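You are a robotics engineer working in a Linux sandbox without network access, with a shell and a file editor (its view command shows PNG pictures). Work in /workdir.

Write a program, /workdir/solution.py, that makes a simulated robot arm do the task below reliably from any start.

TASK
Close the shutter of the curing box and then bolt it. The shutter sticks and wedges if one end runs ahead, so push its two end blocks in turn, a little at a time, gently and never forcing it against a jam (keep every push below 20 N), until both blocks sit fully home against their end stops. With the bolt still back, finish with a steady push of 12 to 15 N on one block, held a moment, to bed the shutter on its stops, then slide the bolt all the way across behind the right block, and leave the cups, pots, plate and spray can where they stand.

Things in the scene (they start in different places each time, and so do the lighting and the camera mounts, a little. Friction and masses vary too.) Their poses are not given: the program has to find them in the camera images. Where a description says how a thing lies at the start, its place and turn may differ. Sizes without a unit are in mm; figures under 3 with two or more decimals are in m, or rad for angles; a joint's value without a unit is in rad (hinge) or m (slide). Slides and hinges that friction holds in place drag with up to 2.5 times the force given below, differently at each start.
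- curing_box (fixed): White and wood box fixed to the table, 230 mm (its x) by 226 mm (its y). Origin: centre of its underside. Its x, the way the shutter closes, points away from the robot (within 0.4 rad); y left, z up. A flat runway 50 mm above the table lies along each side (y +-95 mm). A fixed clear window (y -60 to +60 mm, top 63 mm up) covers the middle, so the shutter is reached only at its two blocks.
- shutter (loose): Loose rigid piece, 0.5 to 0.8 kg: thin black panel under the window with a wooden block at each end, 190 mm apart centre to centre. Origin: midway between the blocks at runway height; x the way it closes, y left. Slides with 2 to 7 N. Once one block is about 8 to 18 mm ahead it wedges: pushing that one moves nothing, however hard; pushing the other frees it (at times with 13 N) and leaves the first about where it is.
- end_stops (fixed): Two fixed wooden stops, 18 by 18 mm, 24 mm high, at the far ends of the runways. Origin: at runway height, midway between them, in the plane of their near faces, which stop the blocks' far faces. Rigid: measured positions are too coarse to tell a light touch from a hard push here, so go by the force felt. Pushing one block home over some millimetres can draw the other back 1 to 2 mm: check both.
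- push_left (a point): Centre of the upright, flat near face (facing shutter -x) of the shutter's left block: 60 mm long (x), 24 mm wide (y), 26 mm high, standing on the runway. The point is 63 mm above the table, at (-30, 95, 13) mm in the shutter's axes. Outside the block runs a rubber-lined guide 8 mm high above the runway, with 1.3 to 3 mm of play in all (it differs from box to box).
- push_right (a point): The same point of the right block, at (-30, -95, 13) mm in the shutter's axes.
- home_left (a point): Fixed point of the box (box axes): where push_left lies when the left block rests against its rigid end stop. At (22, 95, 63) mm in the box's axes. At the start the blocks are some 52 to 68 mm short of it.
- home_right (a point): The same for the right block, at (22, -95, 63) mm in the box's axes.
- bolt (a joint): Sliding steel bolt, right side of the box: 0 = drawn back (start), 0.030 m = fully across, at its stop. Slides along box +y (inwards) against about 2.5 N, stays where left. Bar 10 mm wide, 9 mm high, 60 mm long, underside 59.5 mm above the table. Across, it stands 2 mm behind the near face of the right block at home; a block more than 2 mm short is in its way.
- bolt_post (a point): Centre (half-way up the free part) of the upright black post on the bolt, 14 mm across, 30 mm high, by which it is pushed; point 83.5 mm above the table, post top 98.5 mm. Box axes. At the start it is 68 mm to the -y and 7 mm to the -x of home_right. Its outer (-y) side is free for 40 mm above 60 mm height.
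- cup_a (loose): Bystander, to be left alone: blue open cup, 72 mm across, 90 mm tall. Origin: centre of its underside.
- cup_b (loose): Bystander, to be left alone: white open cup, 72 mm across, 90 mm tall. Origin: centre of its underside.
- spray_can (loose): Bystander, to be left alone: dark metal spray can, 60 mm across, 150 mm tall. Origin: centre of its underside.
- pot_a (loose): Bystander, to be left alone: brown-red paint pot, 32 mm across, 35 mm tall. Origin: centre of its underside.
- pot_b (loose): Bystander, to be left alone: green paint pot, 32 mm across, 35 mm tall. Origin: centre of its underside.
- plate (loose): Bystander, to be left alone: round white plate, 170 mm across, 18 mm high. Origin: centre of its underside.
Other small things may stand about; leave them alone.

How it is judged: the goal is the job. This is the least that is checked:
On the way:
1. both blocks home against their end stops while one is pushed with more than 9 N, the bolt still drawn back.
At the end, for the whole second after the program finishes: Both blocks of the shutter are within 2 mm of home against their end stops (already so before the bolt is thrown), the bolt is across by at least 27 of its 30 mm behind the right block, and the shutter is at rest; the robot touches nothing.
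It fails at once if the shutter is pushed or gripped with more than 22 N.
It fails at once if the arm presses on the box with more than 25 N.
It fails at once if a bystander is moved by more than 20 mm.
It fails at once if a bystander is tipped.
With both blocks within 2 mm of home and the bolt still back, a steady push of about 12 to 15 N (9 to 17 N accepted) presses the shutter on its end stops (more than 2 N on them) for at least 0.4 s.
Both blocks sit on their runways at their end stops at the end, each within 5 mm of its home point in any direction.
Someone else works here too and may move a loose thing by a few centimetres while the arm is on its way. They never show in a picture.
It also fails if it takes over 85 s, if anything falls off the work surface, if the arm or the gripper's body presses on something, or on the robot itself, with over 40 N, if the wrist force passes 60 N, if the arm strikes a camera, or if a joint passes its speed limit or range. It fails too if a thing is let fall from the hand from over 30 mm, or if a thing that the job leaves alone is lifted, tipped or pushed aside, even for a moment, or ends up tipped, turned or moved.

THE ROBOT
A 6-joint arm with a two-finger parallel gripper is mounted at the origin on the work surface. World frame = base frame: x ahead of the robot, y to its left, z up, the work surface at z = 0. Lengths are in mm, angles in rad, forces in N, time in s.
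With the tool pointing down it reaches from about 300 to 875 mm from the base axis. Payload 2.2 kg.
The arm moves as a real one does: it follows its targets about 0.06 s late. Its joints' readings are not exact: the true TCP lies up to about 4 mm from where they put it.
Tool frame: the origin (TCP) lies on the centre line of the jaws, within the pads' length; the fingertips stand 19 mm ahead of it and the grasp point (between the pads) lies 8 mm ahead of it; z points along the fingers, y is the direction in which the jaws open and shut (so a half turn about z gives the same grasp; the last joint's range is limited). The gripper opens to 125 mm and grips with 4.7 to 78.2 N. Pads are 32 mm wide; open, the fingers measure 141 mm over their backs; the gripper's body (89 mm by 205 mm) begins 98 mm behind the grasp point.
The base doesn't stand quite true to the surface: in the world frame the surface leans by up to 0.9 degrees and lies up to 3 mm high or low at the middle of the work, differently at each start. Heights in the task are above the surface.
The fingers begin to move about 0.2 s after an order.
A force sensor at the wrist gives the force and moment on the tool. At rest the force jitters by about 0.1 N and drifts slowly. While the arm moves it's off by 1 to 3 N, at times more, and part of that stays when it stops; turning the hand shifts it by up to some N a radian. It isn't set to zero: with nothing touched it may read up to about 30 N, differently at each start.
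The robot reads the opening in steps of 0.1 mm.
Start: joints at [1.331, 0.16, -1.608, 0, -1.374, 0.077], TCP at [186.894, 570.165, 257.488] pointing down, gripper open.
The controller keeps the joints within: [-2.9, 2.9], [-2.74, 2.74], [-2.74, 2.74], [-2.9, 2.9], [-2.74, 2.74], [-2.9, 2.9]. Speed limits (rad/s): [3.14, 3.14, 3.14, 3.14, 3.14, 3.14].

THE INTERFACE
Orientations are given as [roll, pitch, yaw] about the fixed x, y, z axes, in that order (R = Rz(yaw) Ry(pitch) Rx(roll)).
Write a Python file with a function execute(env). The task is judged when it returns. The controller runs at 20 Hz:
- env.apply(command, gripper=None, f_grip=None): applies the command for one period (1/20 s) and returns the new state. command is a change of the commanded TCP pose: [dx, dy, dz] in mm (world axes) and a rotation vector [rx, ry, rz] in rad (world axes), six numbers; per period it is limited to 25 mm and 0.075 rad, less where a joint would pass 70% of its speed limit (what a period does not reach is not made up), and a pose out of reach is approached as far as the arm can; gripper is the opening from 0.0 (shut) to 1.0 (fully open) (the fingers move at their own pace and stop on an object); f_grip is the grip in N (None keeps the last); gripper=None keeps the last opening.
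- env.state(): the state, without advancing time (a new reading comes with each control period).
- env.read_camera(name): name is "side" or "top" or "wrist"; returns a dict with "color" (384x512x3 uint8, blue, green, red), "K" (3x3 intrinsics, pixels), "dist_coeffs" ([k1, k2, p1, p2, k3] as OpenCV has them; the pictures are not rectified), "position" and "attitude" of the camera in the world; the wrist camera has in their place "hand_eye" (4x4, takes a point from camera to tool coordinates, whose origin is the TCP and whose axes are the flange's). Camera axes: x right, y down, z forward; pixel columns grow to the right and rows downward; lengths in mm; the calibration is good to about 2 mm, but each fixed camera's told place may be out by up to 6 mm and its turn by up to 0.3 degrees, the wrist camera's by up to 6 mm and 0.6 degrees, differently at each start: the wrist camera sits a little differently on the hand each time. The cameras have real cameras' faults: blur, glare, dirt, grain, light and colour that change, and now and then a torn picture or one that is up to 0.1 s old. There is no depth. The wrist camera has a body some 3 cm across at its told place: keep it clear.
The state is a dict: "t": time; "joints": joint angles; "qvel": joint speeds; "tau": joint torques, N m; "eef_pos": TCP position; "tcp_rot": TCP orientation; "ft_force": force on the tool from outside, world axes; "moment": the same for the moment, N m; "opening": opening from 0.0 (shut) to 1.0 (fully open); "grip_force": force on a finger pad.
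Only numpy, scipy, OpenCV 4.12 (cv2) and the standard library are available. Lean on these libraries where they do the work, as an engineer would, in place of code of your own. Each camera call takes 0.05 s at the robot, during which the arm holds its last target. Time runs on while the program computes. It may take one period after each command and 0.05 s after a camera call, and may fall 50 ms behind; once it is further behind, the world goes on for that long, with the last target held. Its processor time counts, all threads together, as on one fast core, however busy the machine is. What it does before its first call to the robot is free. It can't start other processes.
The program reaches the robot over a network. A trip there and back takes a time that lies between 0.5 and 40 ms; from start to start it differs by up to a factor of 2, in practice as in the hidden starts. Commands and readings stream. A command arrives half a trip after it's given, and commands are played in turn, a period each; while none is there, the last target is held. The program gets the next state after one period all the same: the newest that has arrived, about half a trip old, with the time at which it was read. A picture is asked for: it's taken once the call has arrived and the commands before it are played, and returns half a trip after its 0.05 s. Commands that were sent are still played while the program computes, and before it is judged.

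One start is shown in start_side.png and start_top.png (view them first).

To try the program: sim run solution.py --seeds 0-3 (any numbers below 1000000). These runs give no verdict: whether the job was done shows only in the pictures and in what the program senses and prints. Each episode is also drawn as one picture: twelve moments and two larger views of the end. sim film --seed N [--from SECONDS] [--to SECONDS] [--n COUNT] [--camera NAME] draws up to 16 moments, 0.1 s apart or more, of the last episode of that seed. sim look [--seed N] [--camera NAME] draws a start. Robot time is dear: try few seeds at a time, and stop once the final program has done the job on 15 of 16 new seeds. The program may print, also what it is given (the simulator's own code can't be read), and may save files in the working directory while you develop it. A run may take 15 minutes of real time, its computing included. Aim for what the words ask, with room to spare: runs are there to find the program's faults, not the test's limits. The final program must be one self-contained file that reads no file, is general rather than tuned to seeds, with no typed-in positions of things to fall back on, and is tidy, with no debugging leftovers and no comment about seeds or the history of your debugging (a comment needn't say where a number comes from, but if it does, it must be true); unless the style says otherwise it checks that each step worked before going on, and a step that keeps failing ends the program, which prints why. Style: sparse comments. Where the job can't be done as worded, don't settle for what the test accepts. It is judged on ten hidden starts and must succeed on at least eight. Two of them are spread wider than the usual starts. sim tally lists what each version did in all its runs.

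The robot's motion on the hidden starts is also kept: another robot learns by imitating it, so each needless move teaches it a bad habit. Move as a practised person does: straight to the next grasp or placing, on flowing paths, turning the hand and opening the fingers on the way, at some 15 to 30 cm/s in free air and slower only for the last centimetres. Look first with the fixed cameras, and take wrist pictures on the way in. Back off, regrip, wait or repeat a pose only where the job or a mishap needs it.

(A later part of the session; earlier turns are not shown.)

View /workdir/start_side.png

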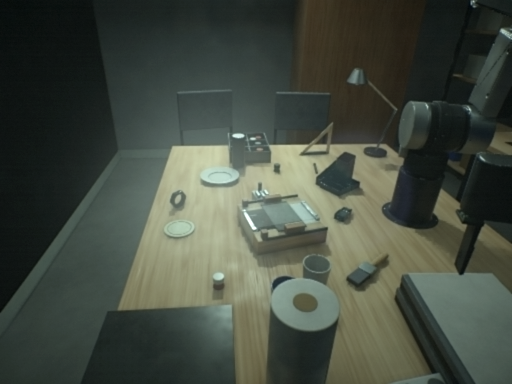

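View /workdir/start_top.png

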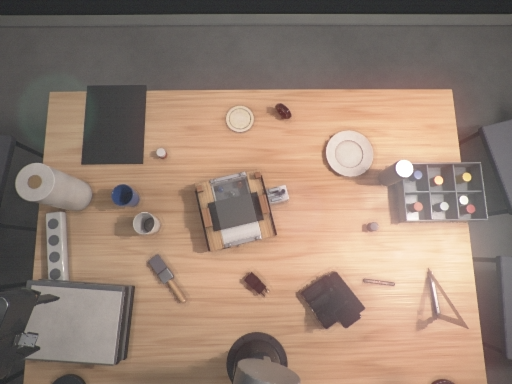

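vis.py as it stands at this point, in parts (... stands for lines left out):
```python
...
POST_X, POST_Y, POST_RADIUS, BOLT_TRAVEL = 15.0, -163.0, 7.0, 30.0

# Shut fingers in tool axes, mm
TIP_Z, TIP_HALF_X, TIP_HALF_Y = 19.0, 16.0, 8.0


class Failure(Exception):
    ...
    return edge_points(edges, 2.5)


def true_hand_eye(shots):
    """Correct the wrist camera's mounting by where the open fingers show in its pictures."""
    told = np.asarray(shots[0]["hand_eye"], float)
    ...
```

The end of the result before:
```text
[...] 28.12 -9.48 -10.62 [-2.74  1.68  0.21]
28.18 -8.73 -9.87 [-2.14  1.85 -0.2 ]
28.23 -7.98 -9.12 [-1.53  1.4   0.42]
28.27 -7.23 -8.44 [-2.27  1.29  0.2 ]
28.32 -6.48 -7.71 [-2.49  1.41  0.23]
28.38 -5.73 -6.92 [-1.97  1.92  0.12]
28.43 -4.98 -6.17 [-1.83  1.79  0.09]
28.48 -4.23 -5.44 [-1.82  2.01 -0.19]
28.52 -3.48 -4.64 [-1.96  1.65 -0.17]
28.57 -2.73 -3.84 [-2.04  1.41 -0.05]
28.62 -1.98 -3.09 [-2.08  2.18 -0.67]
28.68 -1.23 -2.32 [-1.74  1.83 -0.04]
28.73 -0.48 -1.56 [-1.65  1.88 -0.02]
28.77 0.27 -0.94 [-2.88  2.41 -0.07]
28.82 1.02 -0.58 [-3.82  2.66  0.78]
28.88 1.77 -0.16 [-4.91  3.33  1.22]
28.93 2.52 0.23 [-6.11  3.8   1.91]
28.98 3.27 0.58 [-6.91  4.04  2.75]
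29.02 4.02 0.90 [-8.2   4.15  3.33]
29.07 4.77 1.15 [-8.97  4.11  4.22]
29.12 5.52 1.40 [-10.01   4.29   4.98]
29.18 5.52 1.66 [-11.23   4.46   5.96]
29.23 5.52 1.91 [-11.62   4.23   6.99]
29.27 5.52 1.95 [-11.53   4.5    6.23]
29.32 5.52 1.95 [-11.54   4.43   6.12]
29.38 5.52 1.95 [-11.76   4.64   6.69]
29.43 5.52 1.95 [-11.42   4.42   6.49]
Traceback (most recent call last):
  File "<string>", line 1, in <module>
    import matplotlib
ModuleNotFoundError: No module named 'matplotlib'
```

```bash
cd /workdir; cat > ctl.py <<'E'


# ---------------------------------------------------------------- motion

class Arm:
    """Moves the midpoint of the fingertips, in the axes of the box."""

    def __init__(self, env):
        self.env = env
        self.state = env.state()
        self.forces = [np.array(self.state["ft_force"], float)]
        self.zero = self.forces[0]
        self.box = np.eye(4)

    def hand(self):
        return pose(self.state["eef_pos"], self.state["tcp_rot"])

    def work_at(self, box):
        """Take up new box axes; the arm must be at rest."""
        self.box = box
        self.target = self.tip()
        self.attitude = Rotation.from_euler("xyz", self.state["tcp_rot"])

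    def tip(self):
        return transform(np.linalg.inv(self.box), self.state["eef_pos"]) - [0, 0, TIP_Z]

    def force(self):
        return (self.forces[-1] - self.zero) @ self.box[:3, :3]

    def step(self, target, turn=(0, 0, 0), **grip):
        self.state = self.env.apply(np.r_[self.box[:3, :3] @ (target - self.target), turn], **grip)
        self.target = np.array(target, float)
        self.forces.append(np.array(self.state["ft_force"], float))

    def hold(self, periods):
        for _ in range(periods):
            self.step(self.target)

    def tare(self):
        self.hold(3)
        self.zero = np.mean(self.forces[-2:], 0)

    def move(self, points, speed=270.0, guarded=True, **grip):
        """One smooth sweep, rounding off the points on the way, with the hand turning square to the box."""
        points = np.vstack([self.target, *points])
        degree = min(2, len(points) - 1)
        knots = np.r_[[0] * degree, np.linspace(0, 1, len(points) - degree + 1), [1] * degree]
        curve = BSpline(knots, points, degree)(np.linspace(0, 1, 200))
        length = np.r_[0, np.cumsum(np.linalg.norm(np.diff(curve, axis=0), axis=1))]
        square = Rotation.from_euler("xyz", [np.pi, 0, yaw_of(self.box)])
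        turn = (square * self.attitude.inv()).as_rotvec()
        cruise = int(np.ceil(max(length[-1] / speed, np.linalg.norm(turn) / 1.0, 0.2) / DT))
        shares = np.convolve(np.ones(cruise), np.hanning(13)[1:-1])
        shares /= shares.sum()
        for i, (share, done) in enumerate(zip(shares, np.cumsum(shares))):
            self.step([np.interp(done * length[-1], length, axis) for axis in curve.T], turn * share, **grip)
            if guarded and i > 8 and np.linalg.norm(self.force()) > BUMP_FORCE:
                raise Failure("the hand met something on its way")
        self.attitude = square

    def press(self, axis, aim, speed):
        """One period of pushing along a box axis, slowing as the force nears aim and yielding sideways."""
        force = self.force()
        change = SIDE_YIELD * np.clip(force, -8, 8)
        change[axis] = np.clip(PRESS_GAIN * (aim + force[axis]), -speed * DT, speed * DT)
        self.step(self.target + change)
        if self.state["t"] > TIME_LIMIT:
            raise Failure("out of time")
        return self.tip()[axis], -self.force()[axis]

    def unload(self, axis):
        """The target at which the arm's spring is slack and the fingers stand just clear."""
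        slack = self.target.copy()
        slack[axis] = self.tip()[axis] - 3
        return slack


def stalled(trace, level):
    """Whether a push of at least this force has all but stopped moving."""
    return len(trace) > 4 and min(f for _, f in trace[-2:]) > level and trace[-1][0] - trace[-4][0] < 0.45


# ---------------------------------------------------------------- the job

def best_of(look, good, least, problem):
    """Retake a poor picture. look() returns (quality, result)."""
    tries = []
    while len(tries) < 4 and not any(quality >= good for quality, _ in tries):
        tries.append(look())
    quality, result = max(tries, key=lambda attempt: attempt[0])
    if quality < least:
        raise Failure(f"{problem} (match {quality:.2f})")
    return result


def find_box(env):
    """Go to the box. Returns the arm, working in the box's axes, and the x of each block's near face."""
    coarse = {SHUTTER_START_X: box_template(SHUTTER_START_X, 4)}
    fine = {x: box_template(x, 3) for x in range(-44, 41, 6)}

    def from_above():
        shot = env.read_camera("top")
        score, box, _ = match_box(shot, pose(shot["position"], shot["attitude"]), pose(WORK_MIDDLE), WORK_REACH,
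                                  np.arange(-0.66, 0.67, 0.06), coarse, 4)
        return score, box

    def from_wrist():
        shots.append(env.read_camera("wrist"))
        hand_eye, fingers_found = true_hand_eye(shots)
        camera = arm.hand() @ hand_eye
        _, box, shutter_x = match_box(shots[-1], camera, arm.box, (30, 30), (-0.04, 0, 0.04), fine, 3)
        box, faces, box_found = fit_box(shots[-1], camera, box, shutter_x)
        return min(fingers_found, box_found), (box, faces)

    shots = [env.read_camera("wrist")]
    rough = best_of(from_above, 0.45, 0.3, "the box was not found in the top picture")
    arm = Arm(env)
    arm.work_at(rough)
    arm.move([VIEW_POINT], guarded=False)
    arm.hold(2)
    arm.tare()
    box, faces = best_of(from_wrist, 0.7, 0.45, "the box or the fingers were not made out in the wrist picture")
    arm.work_at(box)
    return arm, faces


def behind(side, face, gap=GAP):
    return np.array([face - TIP_HALF_X - gap, side * PUSH_Y, PUSH_Z])


def cross_to(arm, side, faces):
    """From behind one block, over the window, to behind the other."""
    slack, goal = arm.unload(0), behind(side, faces[side])
    x = min(slack[0], goal[0])
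    arm.move([slack, (slack[0] - 2, -side * (PUSH_Y - 5), CROSS_Z), (x, 0, CROSS_Z),
              (goal[0], side * (PUSH_Y - 5), CROSS_Z), goal])


def push_block(arm, other_face, max_lead):
    """Push until the block leads by max_lead, starts to bind or is home.

    Returns which ("ahead", "binding", "home" or "stuck") and its trace of (face x, force).
    """
    arm.tare()
    trace, face = [], arm.tip()[0] + TIP_HALF_X
    while len(trace) < 200:
        near_home = face > HOME_X - HOME_TOLERANCE
        x, force = arm.press(0, BED_FORCE if near_home else FREEING_FORCE, SEAT_SPEED if near_home else PUSH_SPEED)
        face = x + TIP_HALF_X
        trace.append((face, force))
        lead = face - other_face
        if face > HOME_X + 2 * HOME_TOLERANCE:
            raise Failure("the fingers passed the home point without meeting a block")
        if lead > FREE_LEAD:
            sliding = [f for at, f in trace if at > other_face - 2]
            if force > min(np.median(sliding) + BIND_RISE, MAX_SLIDING_FORCE) and force > MIN_BIND_FORCE:
                return "binding", trace
            if lead > max_lead and not near_home:
                return "ahead", trace
        elif near_home and lead > -FREE_LEAD:
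            if stalled(trace, SEAT_FORCE):
                return "home", trace
        elif len(trace) > 12 and stalled(trace[::-3][::-1], FREEING_FORCE - 1.5):
            break
    return "stuck", trace


def bed(arm):
    steady = 0
    for _ in range(80):
        _, force = arm.press(0, BED_FORCE, SEAT_SPEED)
        steady = steady + 1 if abs(force - BED_FORCE) < 1.2 else 0
        if steady * DT >= BED_TIME:
            return
    raise Failure("the bedding push did not become steady")


def close_shutter(arm, faces, side):
    """Starting behind the block on this side, walk the shutter home and bed it. Returns the last side pushed."""
    max_lead, other_home, stuck = MAX_LEAD, False, 0
    for _ in range(MAX_PUSHES):
        outcome, trace = push_block(arm, faces[-side], max_lead)
        face = trace[-1][0]
        travel = face - next((at for at, force in trace if force > TOUCH_FORCE), face)
        faces[side] = face
        if outcome == "binding":
            max_lead = np.clip(face - faces[-side] - 2.5, MIN_LEAD, max_lead)
        # A long last push may have drawn the other block back off its stop.
        if outcome == "home" and other_home and travel < SHORT_PUSH and abs(face - faces[-side]) < LEVEL:
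            bed(arm)
            return side
        other_home = outcome == "home"
        stuck = stuck + 1 if outcome == "stuck" else 0
        if stuck == 4:
            raise Failure("neither block moves with a gentle push")
        side = -side
        cross_to(arm, side, faces)
    raise Failure("the blocks did not both come home")


def throw_bolt(arm, side):
    """From behind a block, go over the post and push it in. Returns whether the bolt went across."""
    touch_y = POST_Y - POST_RADIUS - TIP_HALF_Y
    goal = np.array([POST_X, touch_y - GAP - 2, BOLT_Z])
    slack = arm.unload(0)
    rise = (slack[0] - 2, side * PUSH_Y - (30 if side == LEFT else 0), OVER_POST_Z)
    arm.move([slack, rise, (POST_X - 4, POST_Y + 25, OVER_POST_Z), (POST_X, goal[1] - 2, OVER_POST_Z), goal], 220)
    arm.tare()
    end_y = touch_y + BOLT_TRAVEL
    trace, y = [], arm.tip()[1]
    while len(trace) < 160 and y < end_y + 8 and not stalled(trace, BOLT_FORCE - 2):
        y, force = arm.press(1, BOLT_FORCE, SEAT_SPEED if y > end_y - 5 else BOLT_SPEED)
        trace.append((y, force))
    return stalled(trace, BOLT_FORCE - 2) and y > end_y - 5


def do_job(arm, faces):
    side = LEFT if faces[LEFT] < faces[RIGHT] - 3 else RIGHT
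    goal = behind(side, faces[side], GAP + 2)
    arm.move([goal + [0, 0, 60], goal], 190, gripper=0.0, f_grip=40)
    if arm.state["opening"] > 0.03:
        raise Failure("the fingers did not shut")
    for last_try in (False, True):
        side = close_shutter(arm, faces, side)
        if throw_bolt(arm, side):
            return
        if last_try or arm.tip()[1] > POST_Y - POST_RADIUS - TIP_HALF_Y + 7:
            raise Failure("the bolt did not go all the way across")
        # The right block is in the bolt's way: seat the shutter again.
        side, slack, goal = RIGHT, arm.unload(1), behind(RIGHT, faces[RIGHT], GAP + 4)
        arm.move([slack, (*slack[:2], OVER_POST_Z + 8), (*goal[:2], OVER_POST_Z + 8), goal], 190)


def withdraw(arm):
    """Ease off whatever the fingers press on and rise clear."""
    force = arm.force()
    slack = arm.tip() + 3 * force / max(np.linalg.norm(force), 5)
    arm.move([slack, (*slack[:2], max(slack[2], CLEAR_Z))], 190, guarded=False)


def execute(env):
    arm = None
    try:
        arm, faces = find_box(env)
        do_job(arm, faces)
        print("Shutter closed, bedded and bolted.")
    except Failure as failure:
        print(f"Stopped: {failure}.")
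    if arm is not None:
        withdraw(arm)
E
python3 - <<'E'
s=open('vis.py').read()
s=s.replace('''TIP_Z, TIP_HALF_X, TIP_HALF_Y = 19.0, 16.0, 8.0
''','''TIP_Z, TIP_HALF_X, TIP_HALF_Y = 19.0, 15.0, 9.0

# The part of the table searched for the box, world axes, mm
WORK_MIDDLE, WORK_REACH = (560, 0, 0), (260, 400)

# Fingertip places in box axes, mm
VIEW_POINT = (-60, 0, 210)
PUSH_Y, PUSH_Z, CROSS_Z = 93.0, 65.0, 80.0
BOLT_Z, OVER_POST_Z, CLEAR_Z = 81.0, 116.0, 130.0
GAP = 5.0

# How far one block may lead the other, and what counts as home, mm
FREE_LEAD, MIN_LEAD, MAX_LEAD = 5.0, 6.5, 12.0
HOME_TOLERANCE, LEVEL, SHORT_PUSH = 5.0, 3.0, 3.0

# Forces, N
TOUCH_FORCE, BIND_RISE, MIN_BIND_FORCE, MAX_SLIDING_FORCE = 1.5, 2.5, 4.0, 10.0
SEAT_FORCE, BED_FORCE, FREEING_FORCE, BOLT_FORCE, BUMP_FORCE = 10.0, 13.5, 16.5, 12.5, 12.0

PUSH_SPEED, SEAT_SPEED, BOLT_SPEED = 20.0, 12.0, 25.0  # mm/s
PRESS_GAIN, SIDE_YIELD = 0.07, 0.025  # mm per period and N
BED_TIME, TIME_LIMIT = 0.8, 81.0
MAX_PUSHES = 22
''')
open('solution.py','w').write(s+open('ctl.py').read())
E
cat > dev.py <<'E'
import sys;sys.path.insert(0,'/workdir')
import solution as m, numpy as np, pickle, time
TOUCH=True
class Env:
    def __init__(s,e): s.e=e;s.shots=[]
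    def state(s): return s.e.state()
    def apply(s,*a,**k): return s.e.apply(*a,**k)
    def read_camera(s,n):
        c=s.e.read_camera(n);s.shots.append((n,c,s.e.state()));return c
def execute(env):
    np.set_printoptions(precision=1,suppress=True)
    E=Env(env);L=[];tag=[''];A=[]
    st=m.Arm.step
    def step(a,*x,**k):
        st(a,*x,**k);A[:]=[a];L.append((tag[0],a.state['t'],a.target.copy(),a.tip(),a.force(),a.zero@a.box[:3,:3],a.state['opening']))
    m.Arm.step=step
    def wrap(n,rep):
        f=getattr(m,n)
        def g(*a,**k):
            i=len(L);old=tag[0];tag[0]=n;r=f(*a,**k);tag[0]=old;rep(r,a,L[i:]);return r
        setattr(m,n,g)
    def pk(l): return max(np.linalg.norm(x[4]) for x in l)
    def rp(r,a,l):
        tr=r[1];c=next((x for x,f in tr if f>1.5),np.nan)
        print('%.1f y%+.0f %s touch %.1f end %.1f lead %.1f F %.1f max %.1f med %.1f |F| %.1f z %.1f'%(l[-1][1],l[-1][3][1],r[0],c,tr[-1][0],tr[-1][0]-a[1],tr[-1][1],max(f for _,f in tr),np.median([f for _,f in tr]),pk(l[3:]),l[-1][3][2]),'zero',l[-1][5])
    wrap('push_block',rp)
    wrap('bed',lambda r,a,l:print('bed',len(l),l[-1][3],l[-1][4],'%.1f'%pk(l)))
    def rb(r,a,l):
        l=l[[i for i,x in enumerate(l) if (x[5]!=l[0][5]).any()][0]:]
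        print('bolt',r,'touch %.1f'%next((x[3][1] for x in l if -x[4][1]>1.5),np.nan),l[-1][3],l[-1][4],'med %.1f pk %.1f'%(np.median([-x[4][1] for x in l]),pk(l)),'zero',l[-1][5])
    wrap('throw_bolt',rb)
    wrap('match_box',lambda r,a,l:print('match %.2f'%r[0],r[1][:3,3],'%.2f'%m.yaw_of(r[1]),r[2]))
    wrap('true_hand_eye',lambda r,a,l:print('hand %.2f'%r[1],r[0][:3,3]))
    wrap('fit_box',lambda r,a,l:print('fit %.2f'%r[2],r[0][:3,3],np.degrees(m.Rotation.from_matrix(r[0][:3,:3]).as_euler('xyz')),np.array(list(r[1].values()))))
    m.execute(E)
    if TOUCH and A:
        a=A[0];tag[0]='touch';a.move([(-30,-93,130),(-40,-93,100),(-40,-93,57)]);a.tare()
        for i in range(60):
            a.step(a.target-[0,0,.25])
            if a.force()[2]>3:break
        print('runway z %.1f'%a.tip()[2]);a.move([(-40,-93,130)],guarded=False)
    pickle.dump((L,E.shots),open(f'data/r_{time.time():.1f}.pkl','wb'))
E
sim run dev.py --seeds 3-4
```

```text
seed 3: ran (40.64 s, 0.08 s of it while the program computed)
  peaks (forces smoothed over 0.04 s; joint_speed as a share of its limit): {'wrist_N': 12.97, 'joint_speed': 0.22}
  printed:
    match 0.70 [488. -36.   0.] 0.06 -8.0
    hand 1.00 [  74.7  -20.3 -181.1]
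    match 0.63 [484.8 -33.2   0. ] 0.06 -8
    fit 0.79 [484.9 -32.4  -5.6] [ 0.7 -0.2  3.5] [-44.1 -38.9]
    6.4 y+94 binding touch -39.4 end -30.0 lead 9.0 F 5.0 max 5.0 med 0.5 |F| 6.4 z 64.4 zero [ 4.8 -0.9  0.3]
    8.9 y-94 ahead touch -37.2 end -22.8 lead 7.2 F 2.0 max 6.2 med 1.2 |F| 8.2 z 64.6 zero [ 4.7 -0.8  0.5]
    11.4 y+94 ahead touch -27.7 end -15.8 lead 7.0 F 1.8 max 3.3 med 1.1 |F| 3.9 z 64.4 zero [ 4.7 -1.   0.4]
    13.8 y-93 ahead touch -19.8 end -8.4 lead 7.4 F 2.4 max 3.0 med 1.1 |F| 3.6 z 64.5 zero [ 4.7 -0.8  0.3]
    16.3 y+93 ahead touch -12.4 end -1.7 lead 6.6 F 1.8 max 3.0 med 1.2 |F| 3.5 z 64.3 zero [ 4.8 -0.4  0.6]
    18.7 y-93 ahead touch -5.3 end 4.9 lead 6.6 F 2.2 max 2.7 med 1.0 |F| 3.7 z 64.5 zero [ 4.9 -1.   0.5]
    21.1 y+93 ahead touch 1.8 end 11.4 lead 6.5 F 2.2 max 2.8 med 0.9 |F| 3.8 z 64.3 zero [ 4.8 -0.1  0.4]
    23.9 y-93 binding touch 8.0 end 22.6 lead 11.1 F 5.1 max 5.1 med 1.3 |F| 6.1 z 64.5 zero [ 4.6 -0.5  0.7]
    26.9 y+93 home touch 15.1 end 22.2 lead -0.3 F 10.4 max 10.6 med 1.8 |F| 11.6 z 64.6 zero [ 5.  -0.7  0.4]
    29.5 y-93 home touch 22.9 end 23.2 lead 1.0 F 10.4 max 10.4 med 3.2 |F| 11.6 z 64.6 zero [ 4.9 -0.6  0.6]
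    bed 30 [  8.3 -93.   64.8] [-13.1  -1.3   1. ] 13.2
    bolt True touch -176.8 [  15.2 -146.7   80.4] [ -0.8 -11.1  -2. ] med 2.8 pk 11.3 zero [ 4.7 -0.7  0.4]
    Shutter closed, bedded and bolted.
    runway z 53.1
seed 4: ran (40.97 s, 0.05 s of it while the program computed)
  peaks (forces smoothed over 0.04 s; joint_speed as a share of its limit): {'wrist_N': 12.78, 'joint_speed': 0.21}
  printed:
    match 0.64 [504. -36.   0.] -0.36 -8.0
    hand 1.00 [  73.8  -20.5 -187.9]
    match 0.55 [504. -36.   0.] -0.32 -8
    fit 0.82 [503.3 -37.    2.7] [  1.    1.  -19.6] [-38.3 -39. ]
    6.0 y-93 binding touch -38.1 end -29.8 lead 8.5 F 4.6 max 4.6 med 0.8 |F| 5.9 z 64.6 zero [-10.4  -3.9  -3.6]
    8.5 y+94 ahead touch -38.7 end -22.8 lead 7.0 F 2.0 max 4.7 med 1.3 |F| 5.2 z 64.8 zero [-10.2  -3.9  -3.4]
    11.0 y-93 ahead touch -28.0 end -15.6 lead 7.2 F 1.3 max 2.6 med 1.0 |F| 2.7 z 64.5 zero [-10.2  -4.5  -3.2]
    13.4 y+94 ahead touch -20.4 end -8.3 lead 7.3 F 1.7 max 2.6 med 1.5 |F| 3.0 z 64.5 zero [-10.1  -4.1  -2.7]
    15.9 y-93 ahead touch -11.7 end -1.3 lead 6.9 F 1.7 max 1.9 med 1.1 |F| 2.4 z 64.6 zero [-10.1  -4.6  -3.4]
    18.3 y+94 ahead touch -4.8 end 5.2 lead 6.5 F 1.7 max 1.9 med 1.2 |F| 2.3 z 64.5 zero [-10.1  -4.   -2.9]
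    20.7 y-93 ahead touch 2.7 end 12.1 lead 6.9 F 1.9 max 1.9 med 1.1 |F| 2.2 z 64.6 zero [-10.   -4.6  -3.1]
    23.3 y+93 binding touch 9.8 end 21.1 lead 9.0 F 4.3 max 4.3 med 1.4 |F| 4.7 z 64.5 zero [-10.2  -3.3  -3.1]
    26.3 y-93 home touch 15.2 end 22.9 lead 1.8 F 10.4 max 10.4 med 1.4 |F| 11.8 z 64.8 zero [-10.1  -4.1  -3.6]
    28.6 y+94 home touch 21.3 end 21.9 lead -0.9 F 10.3 max 10.3 med 3.5 |F| 11.9 z 64.9 zero [-10.2  -4.2  -3. ]
    bed 34 [ 7.1 93.6 65.1] [-13.    1.2   0.9] 13.3
    bolt True touch -175.1 [  15.3 -145.    80.2] [  0.4 -10.9  -1.1] med 4.3 pk 11.0 zero [-10.3  -4.2  -3.7]
    Shutter closed, bedded and bolted.
    runway z 53.5
seed 3 drawn, picture: /workdir/pics/film_5_3.png
seed 4 drawn, picture: /workdir/pics/film_5_4.png
2 run
```

View /workdir/pics/film_5_4.png

```bash
cd /workdir; cat > p3.py <<'E'
import pickle,glob,sys,numpy as np
np.set_printoptions(precision=1,suppress=True)
L=pickle.load(open(sorted(glob.glob('data/r_*'))[int(sys.argv[1])],'rb'))[0]
for s in L:
    if float(sys.argv[2])<s[1]<float(sys.argv[3]): print(s[0][:4],'%.2f'%s[1],s[2],s[3],s[4],'%.2f'%s[6])
E
python3 p3.py -1 3.3 9; python3 p3.py -2 26.5 33.5
```

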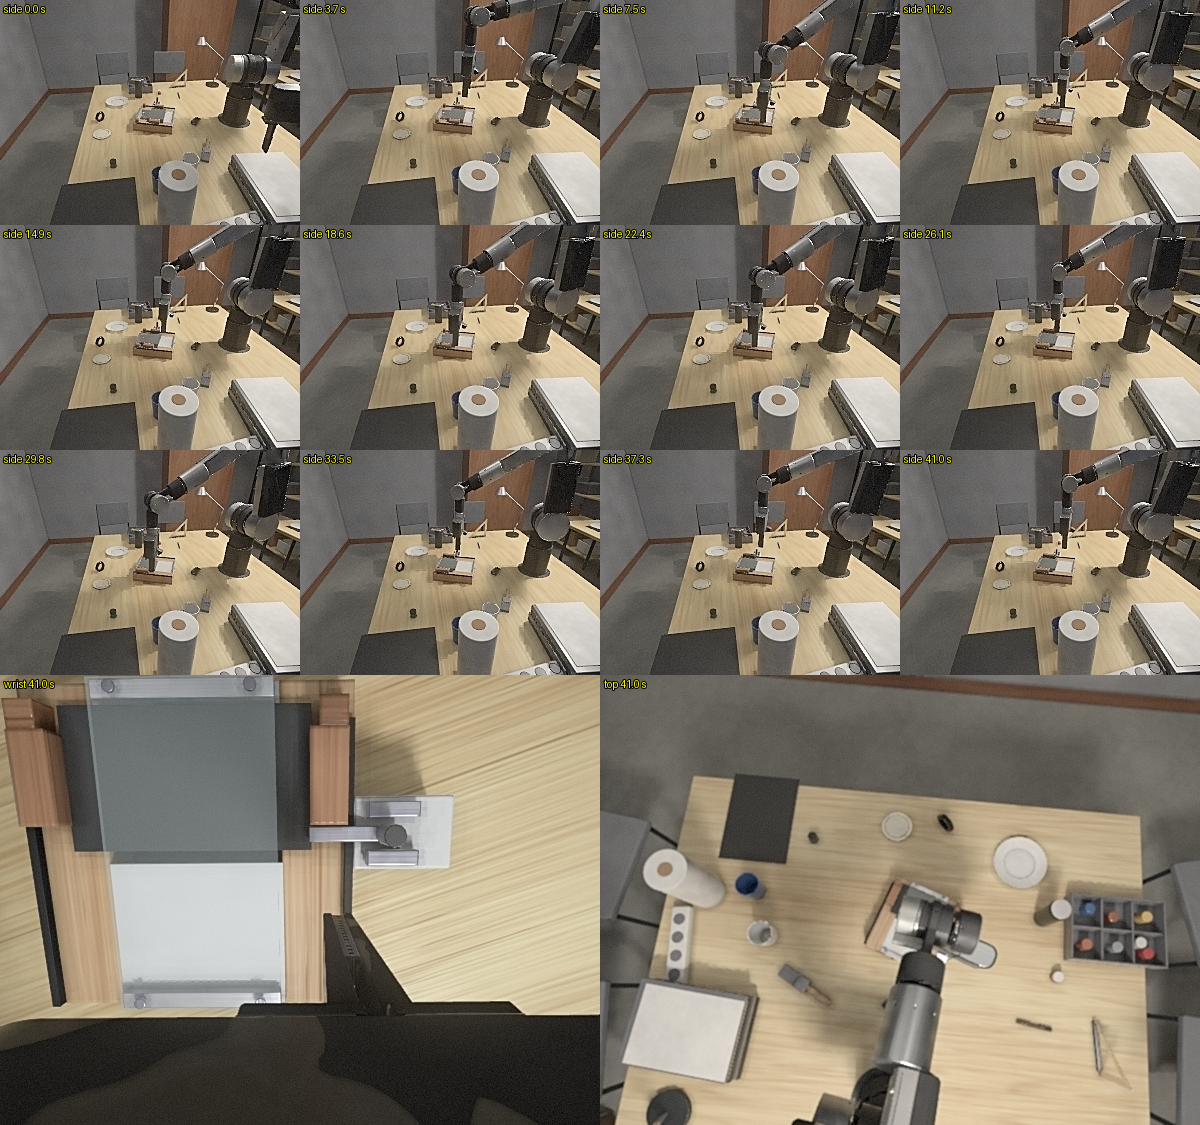

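```text
 3.48 [-63.7  10.9 211.8] [-63.4  11.2 211.7] [ 0.1 -0.  -0.2] 1.00
 3.53 [-63.7  10.5 211.4] [-63.3  11.3 211.7] [-0.  -0.1  0. ] 1.00
 3.58 [-63.6   9.6 210.6] [-63.3  11.3 211.6] [ 0.1 -0.2  0.2] 1.00
 3.63 [-63.6   7.7 209.1] [-63.1  11.4 211.6] [ 0.  -0.  -0.4] 1.00
 3.68 [-63.5   4.8 206.6] [-62.3  11.2 211.5] [-0.1  0.8  0.4] 0.99
 3.73 [-63.4   0.7 203.1] [-61.5   9.6 210.5] [0.9 0.8 1.9] 0.93
 3.78 [-63.3  -4.4 198.6] [-61.5   6.4 207.4] [0.1 1.1 0.8] 0.83
 3.83 [-63.1 -10.4 193.3] [-61.9   1.6 202.9] [0.1 0.2 0.6] 0.73
 3.88 [-63.  -16.8 187.3] [-62.2  -4.3 197.8] [-1.1 -0.1 -0.8] 0.62
 3.93 [-62.8 -23.5 181.1] [-62.2 -10.8 192.1] [0.1 0.1 0. ] 0.51
 3.98 [-62.6 -30.1 174.6] [-62.3 -17.7 185.9] [-0.1 -1.2 -0.3] 0.40
 4.03 [-62.4 -36.5 168. ] [-62.3 -24.7 179.8] [ 0.  -1.  -1.5] 0.29
 4.08 [-62.3 -42.9 161.3] [-62.  -31.5 173.4] [ 0.  -0.4 -1.2] 0.18
 4.13 [-62.1 -49.  154.4] [-61.8 -38.1 166.8] [ 0.3 -1.3 -1.1] 0.07
 4.18 [-62.  -55.  147.3] [-61.7 -44.4 160. ] [ 0.5 -2.   0.1] 0.02
 4.23 [-61.8 -60.8 140.1] [-61.5 -50.5 153. ] [ 1.  -0.7 -0.7] 0.01
 4.28 [-61.7 -66.3 132.7] [-61.3 -56.4 145.9] [ 0.8 -0.2 -2.2] 0.00
 4.33 [-61.6 -71.5 125.1] [-61.1 -62.1 138.6] [ 0.2  0.1 -0.9] 0.00
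 4.38 [-61.4 -76.4 117.2] [-61.  -67.5 131.1] [-0.1 -0.5 -0.3] 0.00
 4.43 [-61.3 -80.9 109.1] [-60.8 -72.7 123.4] [ 0.9 -1.5 -0.1] 0.00
 4.48 [-61.2 -84.8 100.9] [-60.7 -77.5 115.6] [-0.2 -0.3 -0.8] 0.00
 4.53 [-61.1 -88.   92.7] [-60.5 -81.9 107.5] [ 0.6 -0.1 -0.6] 0.00
 4.58 [-61.1 -90.3  85.1] [-60.5 -85.8  99.2] [-0.1  0.2 -1.2] 0.00
 4.63 [-61.  -91.8  78.4] [-60.6 -88.9  91. ] [ 1.  -0.3 -0.2] 0.00
 4.68 [-61.  -92.5  73.1] [-60.9 -91.3  83.2] [ 1.  -1.2 -1.3] 0.00
 4.73 [-61.  -92.9  69.3] [-61.2 -92.7  76.4] [ 1.  -1.1 -1. ] 0.00
 4.78 [-61.  -93.   66.8] [-61.5 -93.3  71.1] [ 0.  -1.3  0. ] 0.00
 4.83 [-61.  -93.   65.6] [-61.5 -93.4  67.5] [ 0.4 -0.  -0.6] 0.00
 4.88 [-61.  -93.   65.1] [-61.2 -93.3  65.5] [-0.1 -0.1 -0.8] 0.00
 4.93 [-61. -93.  65.] [-60.7 -93.2  64.9] [ 0.  -0.3 -0.4] 0.00
push 4.98 [-61. -93.  65.] [-60.2 -93.1  65. ] [-0.1 -0.2 -0. ] 0.00
push 5.03 [-61. -93.  65.] [-59.9 -93.   65.2] [ 0.1 -0.1  0.1] 0.00
push 5.08 [-61. -93.  65.] [-60.1 -93.1  65. ] [ 0.   0.3 -0.4] 0.00
push 5.13 [-60. -93.  65.] [-60.3 -93.1  64.9] [-0.3 -0.2 -0.1] 0.00
push 5.18 [-59. -93.  65.] [-60.  -93.1  65.1] [ 0.1 -0.3  0.2] 0.00
push 5.23 [-58. -93.  65.] [-60.  -93.   64.8] [ 0.  -0.3 -0.2] 0.00
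push 5.28 [-57. -93.  65.] [-59.7 -93.   64.3] [-0.5 -0.5 -0.2] 0.00
push 5.33 [-56. -93.  65.] [-58.6 -92.8  64.2] [ 0.2 -0.6 -0.2] 0.00
push 5.38 [-55. -93.  65.] [-57.1 -92.5  64.4] [-0.3 -0.3 -0. ] 0.00
push 5.43 [-54.  -93.1  65. ] [-55.8 -92.2  64.6] [-0.5 -0.1 -0.2] 0.00
push 5.48 [-53.  -93.1  65. ] [-54.7 -92.   64.6] [ 0.2 -0.2 -0.1] 0.00
push 5.53 [-52.  -93.1  65. ] [-53.6 -92.1  64.6] [ 0.3 -0.4 -0.5] 0.00
push 5.58 [-51.  -93.1  65. ] [-53.1 -92.2  64.6] [-1.8  0.3  1.7] 0.00
push 5.63 [-50.  -93.1  65. ] [-52.1 -92.3  64.6] [-1.2 -0.   1.1] 0.00
push 5.68 [-49.  -93.1  65. ] [-51.  -92.4  64.6] [-1.1 -0.3  0.8] 0.00
push 5.73 [-48.  -93.1  65.1] [-50.  -92.5  64.6] [-0.8 -0.6  0.7] 0.00
push 5.78 [-47.  -93.1  65.1] [-48.8 -92.6  64.6] [-0.9 -0.6  0.3] 0.00
push 5.83 [-46.  -93.1  65.1] [-47.7 -92.6  64.6] [-0.8 -0.8  0.1] 0.00
push 5.88 [-45.  -93.1  65.1] [-46.7 -92.7  64.7] [-1.2 -1.  -0.3] 0.00
push 5.93 [-44.  -93.1  65.1] [-45.8 -92.9  64.7] [-1.4 -1.2 -0.1] 0.00
push 5.98 [-43.  -93.2  65.1] [-45.4 -93.   64.6] [-3.2 -1.   2.2] 0.00
push 6.03 [-42.1 -93.2  65.1] [-44.8 -93.   64.6] [-4.6 -0.8  3.6] 0.00
 6.08 [-42.2 -93.2  65.1] [-44.4 -93.1  64.6] [-7.  -0.5  5.8] 0.00
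 6.13 [-42.9 -93.2  65.2] [-44.  -93.1  64.6] [-8.2 -0.2  7.2] 0.00
 6.18 [-44.7 -93.   65.6] [-44.  -93.1  64.6] [-7.5 -0.9  6.3] 0.00
 6.23 [-47.3 -92.3  67.8] [-44.  -93.1  64.7] [-6.1 -0.7  2.1] 0.00
 6.28 [-48.9 -90.5  72.8] [-44.2 -93.1  65. ] [-1.7 -1.4 -2.9] 0.00
 6.33 [-49.9 -84.   76.8] [-45.2 -92.5  67.7] [-0.5 -1.6 -2. ] 0.00
 6.38 [-51.  -74.3  78.6] [-47.  -90.2  73. ] [-0.1 -3.7 -0.1] 0.00
 6.43 [-52.2 -62.7  79.6] [-47.4 -83.5  77.7] [-0.4 -3.6  0.5] 0.00
 6.48 [-53.5 -50.1  80. ] [-48.2 -73.1  80. ] [-0.6 -1.9  1. ] 0.00
 6.53 [-54.7 -36.8  80. ] [-49.6 -61.3  80.8] [ 1.2 -1.  -0.3] 0.00
 6.58 [-55.8 -23.4  80. ] [-51.3 -48.1  81.1] [-1.  -0.5 -0.7] 0.00
 6.63 [-56.7  -9.9  80. ] [-52.6 -34.4  81.3] [ 0.  -0.4 -0. ] 0.00
 6.68 [-57.4   3.5  80. ] [-53.7 -20.6  81.2] [-1.  -0.9 -0.2] 0.00
 6.73 [-57.9  17.   80. ] [-54.8  -6.9  81.1] [-1.6  1.4 -0.5] 0.00
 6.78 [-58.2  30.5  80. ] [-55.6   6.7  81. ] [-0.6 -0.6 -2. ] 0.00
 6.83 [-58.3  43.8  80. ] [-56.1  20.2  81. ] [ 0.3  0.2 -0.5] 0.00
 6.88 [-58.3  56.5  79.6] [-56.4  33.8  81. ] [-0.1  1.1  0.2] 0.00
 6.93 [-58.3  68.1  78.5] [-56.5  47.1  80.9] [0.9 2.3 1.1] 0.00
 6.98 [-58.3  77.8  76.4] [-56.5  59.9  80.6] [1.9 1.5 0.9] 0.00
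 7.03 [-58.3  85.1  73.4] [-56.7  71.3  79.5] [0.1 0.8 0.7] 0.00
 7.08 [-58.3  89.7  70.2] [-56.7  81.   77.3] [-0.   1.5 -0.6] 0.00
 7.13 [-58.3  91.9  67.4] [-56.7  88.1  74.2] [ 0.6  1.5 -0. ] 0.00
 7.18 [-58.3  92.7  65.8] [-57.2  92.1  70.4] [0.6 1.4 0.1] 0.00
 7.23 [-58.3  92.9  65.1] [-58.2  93.1  66.9] [-0.2  0.1 -1. ] 0.00
 7.28 [-58.3  93.   65. ] [-58.7  93.   64.9] [-0.4 -0.4 -1.4] 0.00
push 7.33 [-58.3  93.   65. ] [-57.8  93.2  64.9] [ 0.7 -0.3  0. ] 0.00
push 7.38 [-58.3  93.   65. ] [-57.1  93.9  65.4] [ 0.2 -0.1  0.5] 0.00
push 7.43 [-58.3  93.   65. ] [-57.3  93.7  65.2] [ 0.1  0.1 -0. ] 0.00
push 7.48 [-57.3  93.   65. ] [-57.8  93.3  64.8] [-0.7 -1.2 -0.5] 0.00
push 7.53 [-56.3  93.   65. ] [-57.5  93.7  65.1] [-0.4  0.1 -0.2] 0.00
push 7.58 [-55.3  93.   65. ] [-57.   93.6  65.3] [-0.7 -0.3  0.2] 0.00
push 7.63 [-54.3  93.   65. ] [-56.3  93.3  64.8] [-0.5 -0.3 -0.7] 0.00
push 7.68 [-53.3  93.   65. ] [-55.4  93.2  64.6] [-0.1 -0.4 -0.5] 0.00
push 7.73 [-52.3  92.9  65. ] [-54.1  93.3  64.7] [-0.  -0.4 -0.1] 0.00
push 7.78 [-51.3  92.9  65. ] [-53.7  93.3  64.6] [-3.4  0.4  2.7] 0.00
push 7.83 [-50.4  92.9  65. ] [-53.1  93.3  64.6] [-4.7  0.3  2.3] 0.00
push 7.88 [-49.6  93.   65.1] [-50.7  93.5  64.7] [ 1.5  0.7 -0.2] 0.00
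push 7.93 [-48.6  93.   65.1] [-50.   93.4  64.7] [-1.4  0.5  0.1] 0.00
push 7.98 [-47.6  93.   65.1] [-49.2  93.5  64.7] [-2.   0.9  0.2] 0.00
push 8.03 [-46.6  93.   65.1] [-48.   93.5  64.8] [-1.   0.6  0. ] 0.00
push 8.08 [-45.6  93.   65.1] [-47.   93.6  64.8] [-1.3  0.  -0.1] 0.00
push 8.13 [-44.6  93.   65.1] [-45.9  93.6  64.8] [-1.1  0.  -0.4] 0.00
push 8.18 [-43.6  93.   65.1] [-44.8  93.6  64.8] [-1.  -0.1 -0.3] 0.00
push 8.23 [-42.6  93.   65.1] [-43.8  93.7  64.8] [-1.3  0.9  0.2] 0.00
push 8.28 [-41.6  93.   65.1] [-42.8  93.8  64.8] [-1.4  1.1  0.2] 0.00
push 8.33 [-40.6  93.1  65.1] [-41.8  93.8  64.8] [-1.9  1.3 -0.2] 0.00
push 8.38 [-39.6  93.1  65.1] [-40.8  93.8  64.8] [-1.7  0.8 -0.6] 0.00
push 8.43 [-38.6  93.1  65. ] [-39.7  93.8  64.8] [-1.5  0.8 -0.5] 0.00
push 8.48 [-37.6  93.1  65. ] [-38.7  93.7  64.8] [-2.1  0.6 -0.2] 0.00
push 8.53 [-36.6  93.2  65. ] [-37.8  93.7  64.8] [-2.   0.5 -0.3] 0.00
 8.58 [-36.7  93.2  65. ] [-36.8  93.7  64.8] [-1.7  0.4 -0.3] 0.00
 8.63 [-37.4  93.1  65.1] [-36.3  93.7  64.8] [-2.6  1.4  0.9] 0.00
 8.68 [-39.   92.9  65.9] [-36.3  93.7  64.8] [-2.1  1.4  0.4] 0.00
 8.73 [-40.9  91.9  68.6] [-36.3  93.6  64.9] [-1.   1.6 -1.7] 0.00
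 8.78 [-42.   89.9  73.7] [-37.   92.2  66. ] [ 1.1  0.3 -0.9] 0.00
 8.83 [-42.9  83.   77. ] [-39.5  90.8  68.8] [-0.4  0.7 -2. ] 0.00
 8.88 [-43.8  73.3  78.7] [-41.5  89.1  73.5] [-2.   3.1 -0.5] 0.00
 8.93 [-44.9  61.8  79.6] [-40.7  83.7  78.7] [0.6 3.8 1.5] 0.00
 8.98 [-45.9  49.2  80. ] [-40.5  74.2  81.6] [1.7 2.3 0.9] 0.00
push 26.51 [10.7 93.3 65.3] [ 7.1 93.2 64.4] [-8.2  1.7  5.9] 0.00
push 26.56 [11.1 93.3 65.5] [ 7.2 93.2 64.5] [-9.2  1.9  6.2] 0.00
push 26.61 [11.4 93.4 65.6] [ 7.2 93.2 64.5] [-9.4  1.7  6.1] 0.00
push 26.66 [11.7 93.4 65.8] [ 7.2 93.2 64.5] [-9.7  1.9  6.2] 0.00
push 26.71 [12.  93.5 65.9] [ 7.2 93.2 64.5] [-9.6  1.7  5.6] 0.00
push 26.76 [12.2 93.5 66.1] [ 7.2 93.2 64.5] [-10.    1.6   5. ] 0.00
push 26.81 [12.5 93.6 66.2] [ 7.2 93.2 64.5] [-10.    1.6   4.8] 0.00
push 26.86 [12.7 93.6 66.3] [ 7.2 93.2 64.6] [-10.6   1.4   4.5] 0.00
push 26.91 [12.9 93.6 66.4] [ 7.2 93.2 64.6] [-10.4   1.3   4.6] 0.00
 26.96 [12.8 93.6 66.4] [ 7.2 93.2 64.6] [-10.7   1.2   4.2] 0.00
 27.01 [12.1 93.6 66.4] [ 7.2 93.2 64.6] [-10.9   1.5   4.1] 0.00
 27.06 [10.4 93.6 66.6] [ 7.2 93.2 64.6] [-10.5   1.2   3.6] 0.00
 27.11 [ 7.2 93.2 67.5] [ 7.2 93.2 64.6] [-9.3  1.4  1.1] 0.00
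 27.16 [ 3.8 91.7 71.1] [ 7.1 93.2 64.8] [-4.   1.5 -4.1] 0.00
 27.21 [ 2.8 86.9 76.2] [ 6.8 92.6 66.5] [ 0.2  0.6 -2.6] 0.00
 27.26 [ 2.5 77.8 78.3] [ 5.6 91.4 70.9] [-1.   3.  -2.5] 0.00
 27.31 [ 2.4 66.8 79.4] [ 4.8 86.9 76.6] [-2.7  4.6  0.5] 0.00
 27.36 [ 2.4 54.8 79.9] [ 6.8 77.8 80.9] [0.6 2.3 2. ] 0.00
 27.41 [ 2.4 42.2 80. ] [ 6.8 66.1 81.9] [1.3 2.1 0.5] 0.00
 27.46 [ 2.4 29.5 80. ] [ 5.1 53.4 81.3] [-0.1  0.6 -1.9] 0.00
 27.51 [ 2.5 16.7 80. ] [ 4.6 40.1 81.2] [-0.3  0.3 -1.3] 0.00
 27.56 [ 2.5  4.  80. ] [ 4.5 27.1 81.3] [ 0.2  0.4 -2. ] 0.00
 27.61 [ 2.5 -8.7 80. ] [ 4.  14.1 81. ] [ 2.4 -0.3 -1.3] 0.00
 27.66 [  2.5 -21.5  80. ] [ 3.7  1.2 80.8] [-0.3 -0.7  0.1] 0.00
 27.71 [  2.6 -34.2  80. ] [  3.7 -11.6  80.8] [-0.2 -0.8  1. ] 0.00
 27.76 [  2.6 -46.8  80. ] [  3.7 -24.4  80.9] [-0.8 -0.7  0.5] 0.00
 27.81 [  2.6 -58.8  79.5] [  3.6 -37.2  80.8] [ 0.4 -1.2  0.3] 0.00
 27.86 [  2.6 -69.7  78.2] [  3.6 -49.8  80.7] [-0.2  0.4 -0.1] 0.00
 27.91 [  2.6 -78.9  76. ] [  3.4 -61.9  80.4] [ 0.7  0.7 -1.2] 0.00
 27.96 [  2.6 -85.7  73.1] [  3.5 -73.   79.1] [ 0.3 -1.3 -0. ] 0.00
 28.01 [  2.6 -89.9  69.9] [  3.6 -82.2  76.9] [-0.  -1.3 -0.6] 0.00
 28.06 [  2.6 -91.9  67.3] [  3.5 -88.9  73.8] [ 0.4 -1.6  0.4] 0.00
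 28.11 [  2.6 -92.7  65.8] [  3.  -92.7  70.1] [ 0.3 -2.  -0.5] 0.00
 28.16 [  2.6 -93.   65.1] [  2.1 -93.9  66.7] [ 0.1 -1.  -1.9] 0.00
 28.21 [  2.6 -93.   65. ] [  2.1 -93.9  65.1] [-0.6 -0.3 -1.6] 0.00
push 28.26 [  2.6 -93.   65. ] [  3.1 -93.9  65.1] [ 0.   0.3 -0.7] 0.00
push 28.31 [  2.6 -93.   65. ] [  3.6 -94.1  65.4] [ 0.1 -0.   0.3] 0.00
push 28.36 [  2.6 -93.   65. ] [  3.4 -93.8  65.1] [-0.4  0.3  0.2] 0.00
push 28.41 [  3.2 -93.   65. ] [  3.2 -93.4  64.9] [-0.6  0.4 -0.8] 0.00
push 28.46 [  3.8 -93.   65. ] [  3.6 -93.4  65.1] [ 0.2  0.3 -0.5] 0.00
push 28.51 [  4.4 -93.   65. ] [  3.8 -93.2  65.2] [0.2 0.6 0.2] 0.00
push 28.56 [  5. -93.  65.] [  3.7 -93.   64.6] [-0.3  0.3 -0.6] 0.00
push 28.61 [  5.6 -93.   65. ] [  4.  -92.8  64.3] [-0.3  0.  -0.9] 0.00
push 28.66 [  6.2 -93.   64.9] [  4.9 -92.8  64.3] [-0.2 -0.2 -0.7] 0.00
push 28.71 [  6.8 -93.   64.9] [  5.8 -92.9  64.4] [-0.2  0.4 -0.3] 0.00
push 28.76 [  7.4 -93.   64.9] [  6.6 -92.9  64.5] [ 0.   0.1 -0.2] 0.00
push 28.81 [  8.  -92.9  64.9] [  7.3 -93.   64.5] [-0.3 -0.1 -0.4] 0.00
push 28.86 [  8.6 -92.9  64.9] [  7.8 -93.   64.4] [-1.  -0.2 -0. ] 0.00
push 28.91 [  9.2 -93.   64.9] [  7.9 -93.   64.4] [-2.4  0.2  1.9] 0.00
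push 28.96 [  9.8 -92.9  64.9] [  8.  -93.   64.4] [-3.2 -0.   2.7] 0.00
push 29.01 [ 10.4 -92.9  65. ] [  8.1 -93.   64.4] [-4.6 -0.1  3.8] 0.00
push 29.06 [ 11.  -93.   65.1] [  8.1 -93.   64.4] [-6.2 -0.1  4.9] 0.00
push 29.11 [ 11.5 -93.   65.2] [  8.1 -93.   64.4] [-7.1 -0.2  6.3] 0.00
push 29.16 [ 11.9 -93.   65.4] [  8.1 -93.   64.5] [-8.2 -0.5  6.2] 0.00
push 29.21 [ 12.3 -93.   65.5] [  8.2 -93.   64.5] [-9.2 -0.6  6.6] 0.00
push 29.26 [ 12.6 -93.   65.7] [  8.2 -93.   64.5] [-9.2 -0.9  6.7] 0.00
push 29.31 [ 12.9 -93.   65.9] [  8.2 -93.   64.5] [-9.6 -1.   6.5] 0.00
push 29.36 [ 13.2 -93.   66. ] [  8.2 -93.   64.5] [-9.9 -1.3  6. ] 0.00
push 29.41 [ 13.4 -93.1  66.2] [  8.2 -93.   64.6] [-9.9 -1.3  5.7] 0.00
push 29.46 [ 13.7 -93.1  66.3] [  8.2 -93.   64.6] [-10.3  -1.1   5.2] 0.00
push 29.51 [ 13.9 -93.1  66.5] [  8.2 -93.   64.6] [-10.4  -1.3   4.8] 0.00
bed 29.56 [ 14.1 -93.2  66.6] [  8.2 -93.   64.6] [-10.3  -1.4   4.3] 0.00
bed 29.61 [ 14.3 -93.2  66.7] [  8.2 -93.   64.6] [-10.6  -1.3   4.2] 0.00
bed 29.66 [ 14.5 -93.2  66.8] [  8.2 -93.   64.6] [-10.8  -1.4   4. ] 0.00
bed 29.71 [ 14.7 -93.3  66.9] [  8.2 -93.   64.6] [-10.8  -1.4   4. ] 0.00
bed 29.76 [ 14.9 -93.3  67. ] [  8.2 -93.   64.6] [-11.1  -1.3   3.8] 0.00
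bed 29.81 [ 15.1 -93.3  67.1] [  8.2 -93.   64.7] [-11.3  -1.5   3.5] 0.00
bed 29.86 [ 15.2 -93.4  67.2] [  8.3 -93.   64.7] [-11.4  -1.4   3.4] 0.00
bed 29.91 [ 15.4 -93.4  67.3] [  8.3 -93.   64.7] [-11.2  -1.3   3.4] 0.00
bed 29.96 [ 15.5 -93.4  67.3] [  8.3 -93.   64.7] [-11.7  -1.4   3.1] 0.00
bed 30.01 [ 15.7 -93.5  67.4] [  8.3 -93.   64.7] [-11.7  -1.5   2.8] 0.00
bed 30.06 [ 15.8 -93.5  67.5] [  8.3 -93.   64.7] [-11.9  -1.1   2.8] 0.00
bed 30.11 [ 15.9 -93.5  67.6] [  8.3 -93.   64.7] [-11.7  -1.3   2.7] 0.00
bed 30.16 [ 16.  -93.6  67.6] [  8.3 -93.   64.7] [-12.2  -1.5   2.6] 0.00
bed 30.21 [ 16.1 -93.6  67.7] [  8.3 -93.   64.7] [-12.1  -1.5   2.3] 0.00
bed 30.26 [ 16.2 -93.6  67.7] [  8.3 -93.   64.7] [-12.3  -1.4   2.3] 0.00
bed 30.31 [ 16.3 -93.7  67.8] [  8.3 -93.   64.7] [-12.4  -1.4   2. ] 0.00
bed 30.36 [ 16.4 -93.7  67.9] [  8.3 -93.   64.7] [-12.3  -1.5   2. ] 0.00
bed 30.41 [ 16.5 -93.8  67.9] [  8.3 -93.   64.7] [-12.5  -1.4   1.6] 0.00
bed 30.46 [ 16.5 -93.8  67.9] [  8.3 -93.   64.8] [-12.3  -1.5   1.7] 0.00
bed 30.51 [ 16.6 -93.8  68. ] [  8.3 -93.   64.8] [-12.5  -1.3   1.7] 0.00
bed 30.56 [ 16.7 -93.9  68. ] [  8.3 -93.   64.8] [-12.5  -1.5   1.5] 0.00
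bed 30.61 [ 16.7 -93.9  68.1] [  8.3 -93.   64.8] [-12.6  -1.5   1.6] 0.00
bed 30.66 [ 16.8 -93.9  68.1] [  8.3 -93.   64.8] [-12.8  -1.5   1.6] 0.00
bed 30.71 [ 16.9 -94.   68.1] [  8.3 -93.   64.8] [-12.7  -1.5   1.3] 0.00
bed 30.76 [ 16.9 -94.   68.2] [  8.3 -93.   64.8] [-12.7  -1.3   1.2] 0.00
bed 30.81 [ 17.  -94.   68.2] [  8.3 -93.   64.8] [-12.9  -1.    0.8] 0.00
bed 30.86 [ 17.  -94.1  68.2] [  8.3 -93.   64.8] [-12.8  -1.3   1.2] 0.00
bed 30.91 [ 17.1 -94.1  68.3] [  8.3 -93.   64.8] [-13.1  -1.4   1.1] 0.00
bed 30.96 [ 17.1 -94.1  68.3] [  8.3 -93.   64.8] [-12.9  -1.2   1.2] 0.00
bed 31.01 [ 17.1 -94.2  68.3] [  8.3 -93.   64.8] [-13.1  -1.3   1. ] 0.00
thro 31.06 [ 17.  -94.2  68.3] [  8.3 -93.   64.8] [-12.7  -1.4   1. ] 0.00
thro 31.11 [ 16.4 -94.2  68.3] [  8.3 -93.   64.8] [-12.8  -1.1   1.2] 0.00
thro 31.16 [ 15.  -94.2  68.5] [  8.3 -93.   64.8] [-13.1  -1.4   1.1] 0.00
thro 31.21 [ 12.3 -94.1  69.6] [  8.3 -93.   64.8] [-12.2  -1.3  -1.1] 0.00
thro 31.26 [  9.  -94.1  72.7] [  8.3 -93.   65. ] [-8.2 -2.  -4.8] 0.00
thro 31.31 [  6.3 -93.9  78.4] [  8.1 -92.8  66.5] [-3.2 -0.9 -5.2] 0.00
thro 31.36 [  4.8 -93.7  86.3] [  7.9 -92.5  70.4] [ 0.1  0.3 -4. ] 0.00
thro 31.41 [  4.2 -93.6  95.7] [  7.2 -92.6  77.6] [ 0.1  0.5 -1.7] 0.00
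thro 31.46 [  4.2 -95.9 105.7] [  5.9 -92.6  86.7] [ 0.1 -0.2 -0.6] 0.00
thro 31.51 [   5.1 -103.1  113.4] [  4.8 -92.3  96.3] [-0.5  3.1 -1.3] 0.00
thro 31.56 [   6.8 -113.5  115.9] [  5.3 -94.5 106.5] [-1.5  3.5 -0.1] 0.00
thro 31.61 [   8.6 -124.3  116. ] [   8.6 -101.8  115.6] [-1.1  3.5  3. ] 0.00
thro 31.66 [  10.1 -135.1  116. ] [  12.7 -113.4  120.3] [1.1 0.8 4.6] 0.00
thro 31.71 [  11.4 -145.9  116. ] [  14.2 -125.   120.1] [ 0.7 -0.9  1.2] 0.00
thro 31.76 [  12.5 -156.8  116. ] [  13.7 -135.7  118. ] [ 0.1 -1.6 -1.7] 0.00
thro 31.81 [  13.4 -167.5  115.7] [  13.6 -146.7  116.6] [-0.8  0.2 -1.3] 0.00
thro 31.86 [  14.1 -177.   111.9] [  14.5 -157.7  116.2] [ 0.2  0.4 -2.2] 0.00
thro 31.91 [  14.6 -182.8  104.5] [  15.7 -168.7  115.8] [ 0.4  0.1 -1. ] 0.00
thro 31.96 [  14.9 -185.2   96.9] [  17.4 -178.7  113.1] [ 0.4 -2.7  2.5] 0.00
thro 32.01 [  15.  -186.    90.6] [  18.3 -185.4  106.2] [ 1.1 -3.1  1.2] 0.00
thro 32.06 [  15.  -186.1   86. ] [  16.7 -186.8   96.8] [-0.6 -1.4 -1. ] 0.00
thro 32.11 [  15.  -186.1   83.2] [  15.1 -186.2   88.9] [ 0.1 -1.  -1.5] 0.00
thro 32.16 [  15.  -186.    81.7] [  14.3 -185.6   83.8] [-0.3  0.5 -1.8] 0.00
thro 32.21 [  15.  -186.    81.1] [  14.1 -185.8   81.2] [-0.8 -0.1 -1.4] 0.00
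thro 32.26 [  15. -186.   81.] [  14.6 -185.8   80.5] [-0.   0.  -1.2] 0.00
thro 32.31 [  15. -186.   81.] [  15.5 -185.9   80.9] [ 0.2  0.1 -0. ] 0.00
thro 32.36 [  15. -186.   81.] [  16.  -186.    81.1] [ 0.2 -0.3 -0. ] 0.00
thro 32.41 [  15. -186.   81.] [  15.6 -185.8   80.8] [-0.5  0.1 -0.4] 0.00
thro 32.46 [  15.  -185.1   81. ] [  15.4 -185.7   80.6] [-0.6  0.3 -0.6] 0.00
thro 32.51 [  15.  -184.2   81. ] [  15.8 -185.9   80.9] [-0.2 -0.6 -0.1] 0.00
thro 32.56 [  15.  -183.4   81. ] [  16.  -185.3   81.1] [ 0.4 -0.7  0. ] 0.00
thro 32.61 [  15.  -182.6   81. ] [  15.7 -184.    80.9] [ 0.3 -0.2 -0.3] 0.00
thro 32.66 [  15.  -181.7   81. ] [  15.5 -183.    80.7] [ 0.2  0.  -0.2] 0.00
thro 32.71 [  15.  -180.8   81. ] [  15.4 -182.2   80.7] [0.6 0.2 0.1] 0.00
thro 32.76 [  15.  -179.9   81. ] [  15.5 -181.3   80.6] [-0.   0.3 -0. ] 0.00
thro 32.81 [  15. -179.   81.] [  15.5 -180.4   80.6] [-0.3  0.3  0.3] 0.00
thro 32.86 [  15.  -178.1   81. ] [  15.5 -179.6   80.6] [ 0.1  0.4 -0.1] 0.00
thro 32.91 [  15.  -177.2   81. ] [  15.5 -178.7   80.6] [ 0.1 -0.  -0.1] 0.00
thro 32.96 [  15.  -176.4   81. ] [  15.4 -177.9   80.6] [ 0.2 -0.1 -0.1] 0.00
thro 33.01 [  15.  -175.5   81. ] [  15.4 -177.    80.6] [-0.4  0.  -0.1] 0.00
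thro 33.06 [  15.  -174.6   81. ] [  15.4 -176.8   80.7] [-0.1 -2.3 -1.1] 0.00
thro 33.11 [  15.  -173.9   80.9] [  15.4 -176.6   80.7] [-0.  -3.3 -1.1] 0.00
thro 33.16 [  15.  -173.3   80.9] [  15.4 -175.6   80.7] [-0.  -3.2 -1.6] 0.00
thro 33.21 [  15.  -172.6   80.9] [  15.4 -174.8   80.7] [-0.2 -2.6 -1.4] 0.00
thro 33.26 [  15.  -171.9   80.8] [  15.4 -174.2   80.7] [ 0.4 -3.  -1.1] 0.00
thro 33.31 [  15.  -171.3   80.8] [  15.4 -173.5   80.6] [ 0.1 -3.1 -1.1] 0.00
thro 33.36 [  15.  -170.6   80.8] [  15.4 -172.7   80.6] [ 0.4 -3.6 -0.7] 0.00
thro 33.41 [  15.  -170.    80.8] [  15.4 -171.9   80.6] [ 0.3 -3.2 -0.9] 0.00
thro 33.46 [  15.  -169.3   80.7] [  15.4 -171.    80.6] [ 0.1 -3.2 -0.6] 0.00
```

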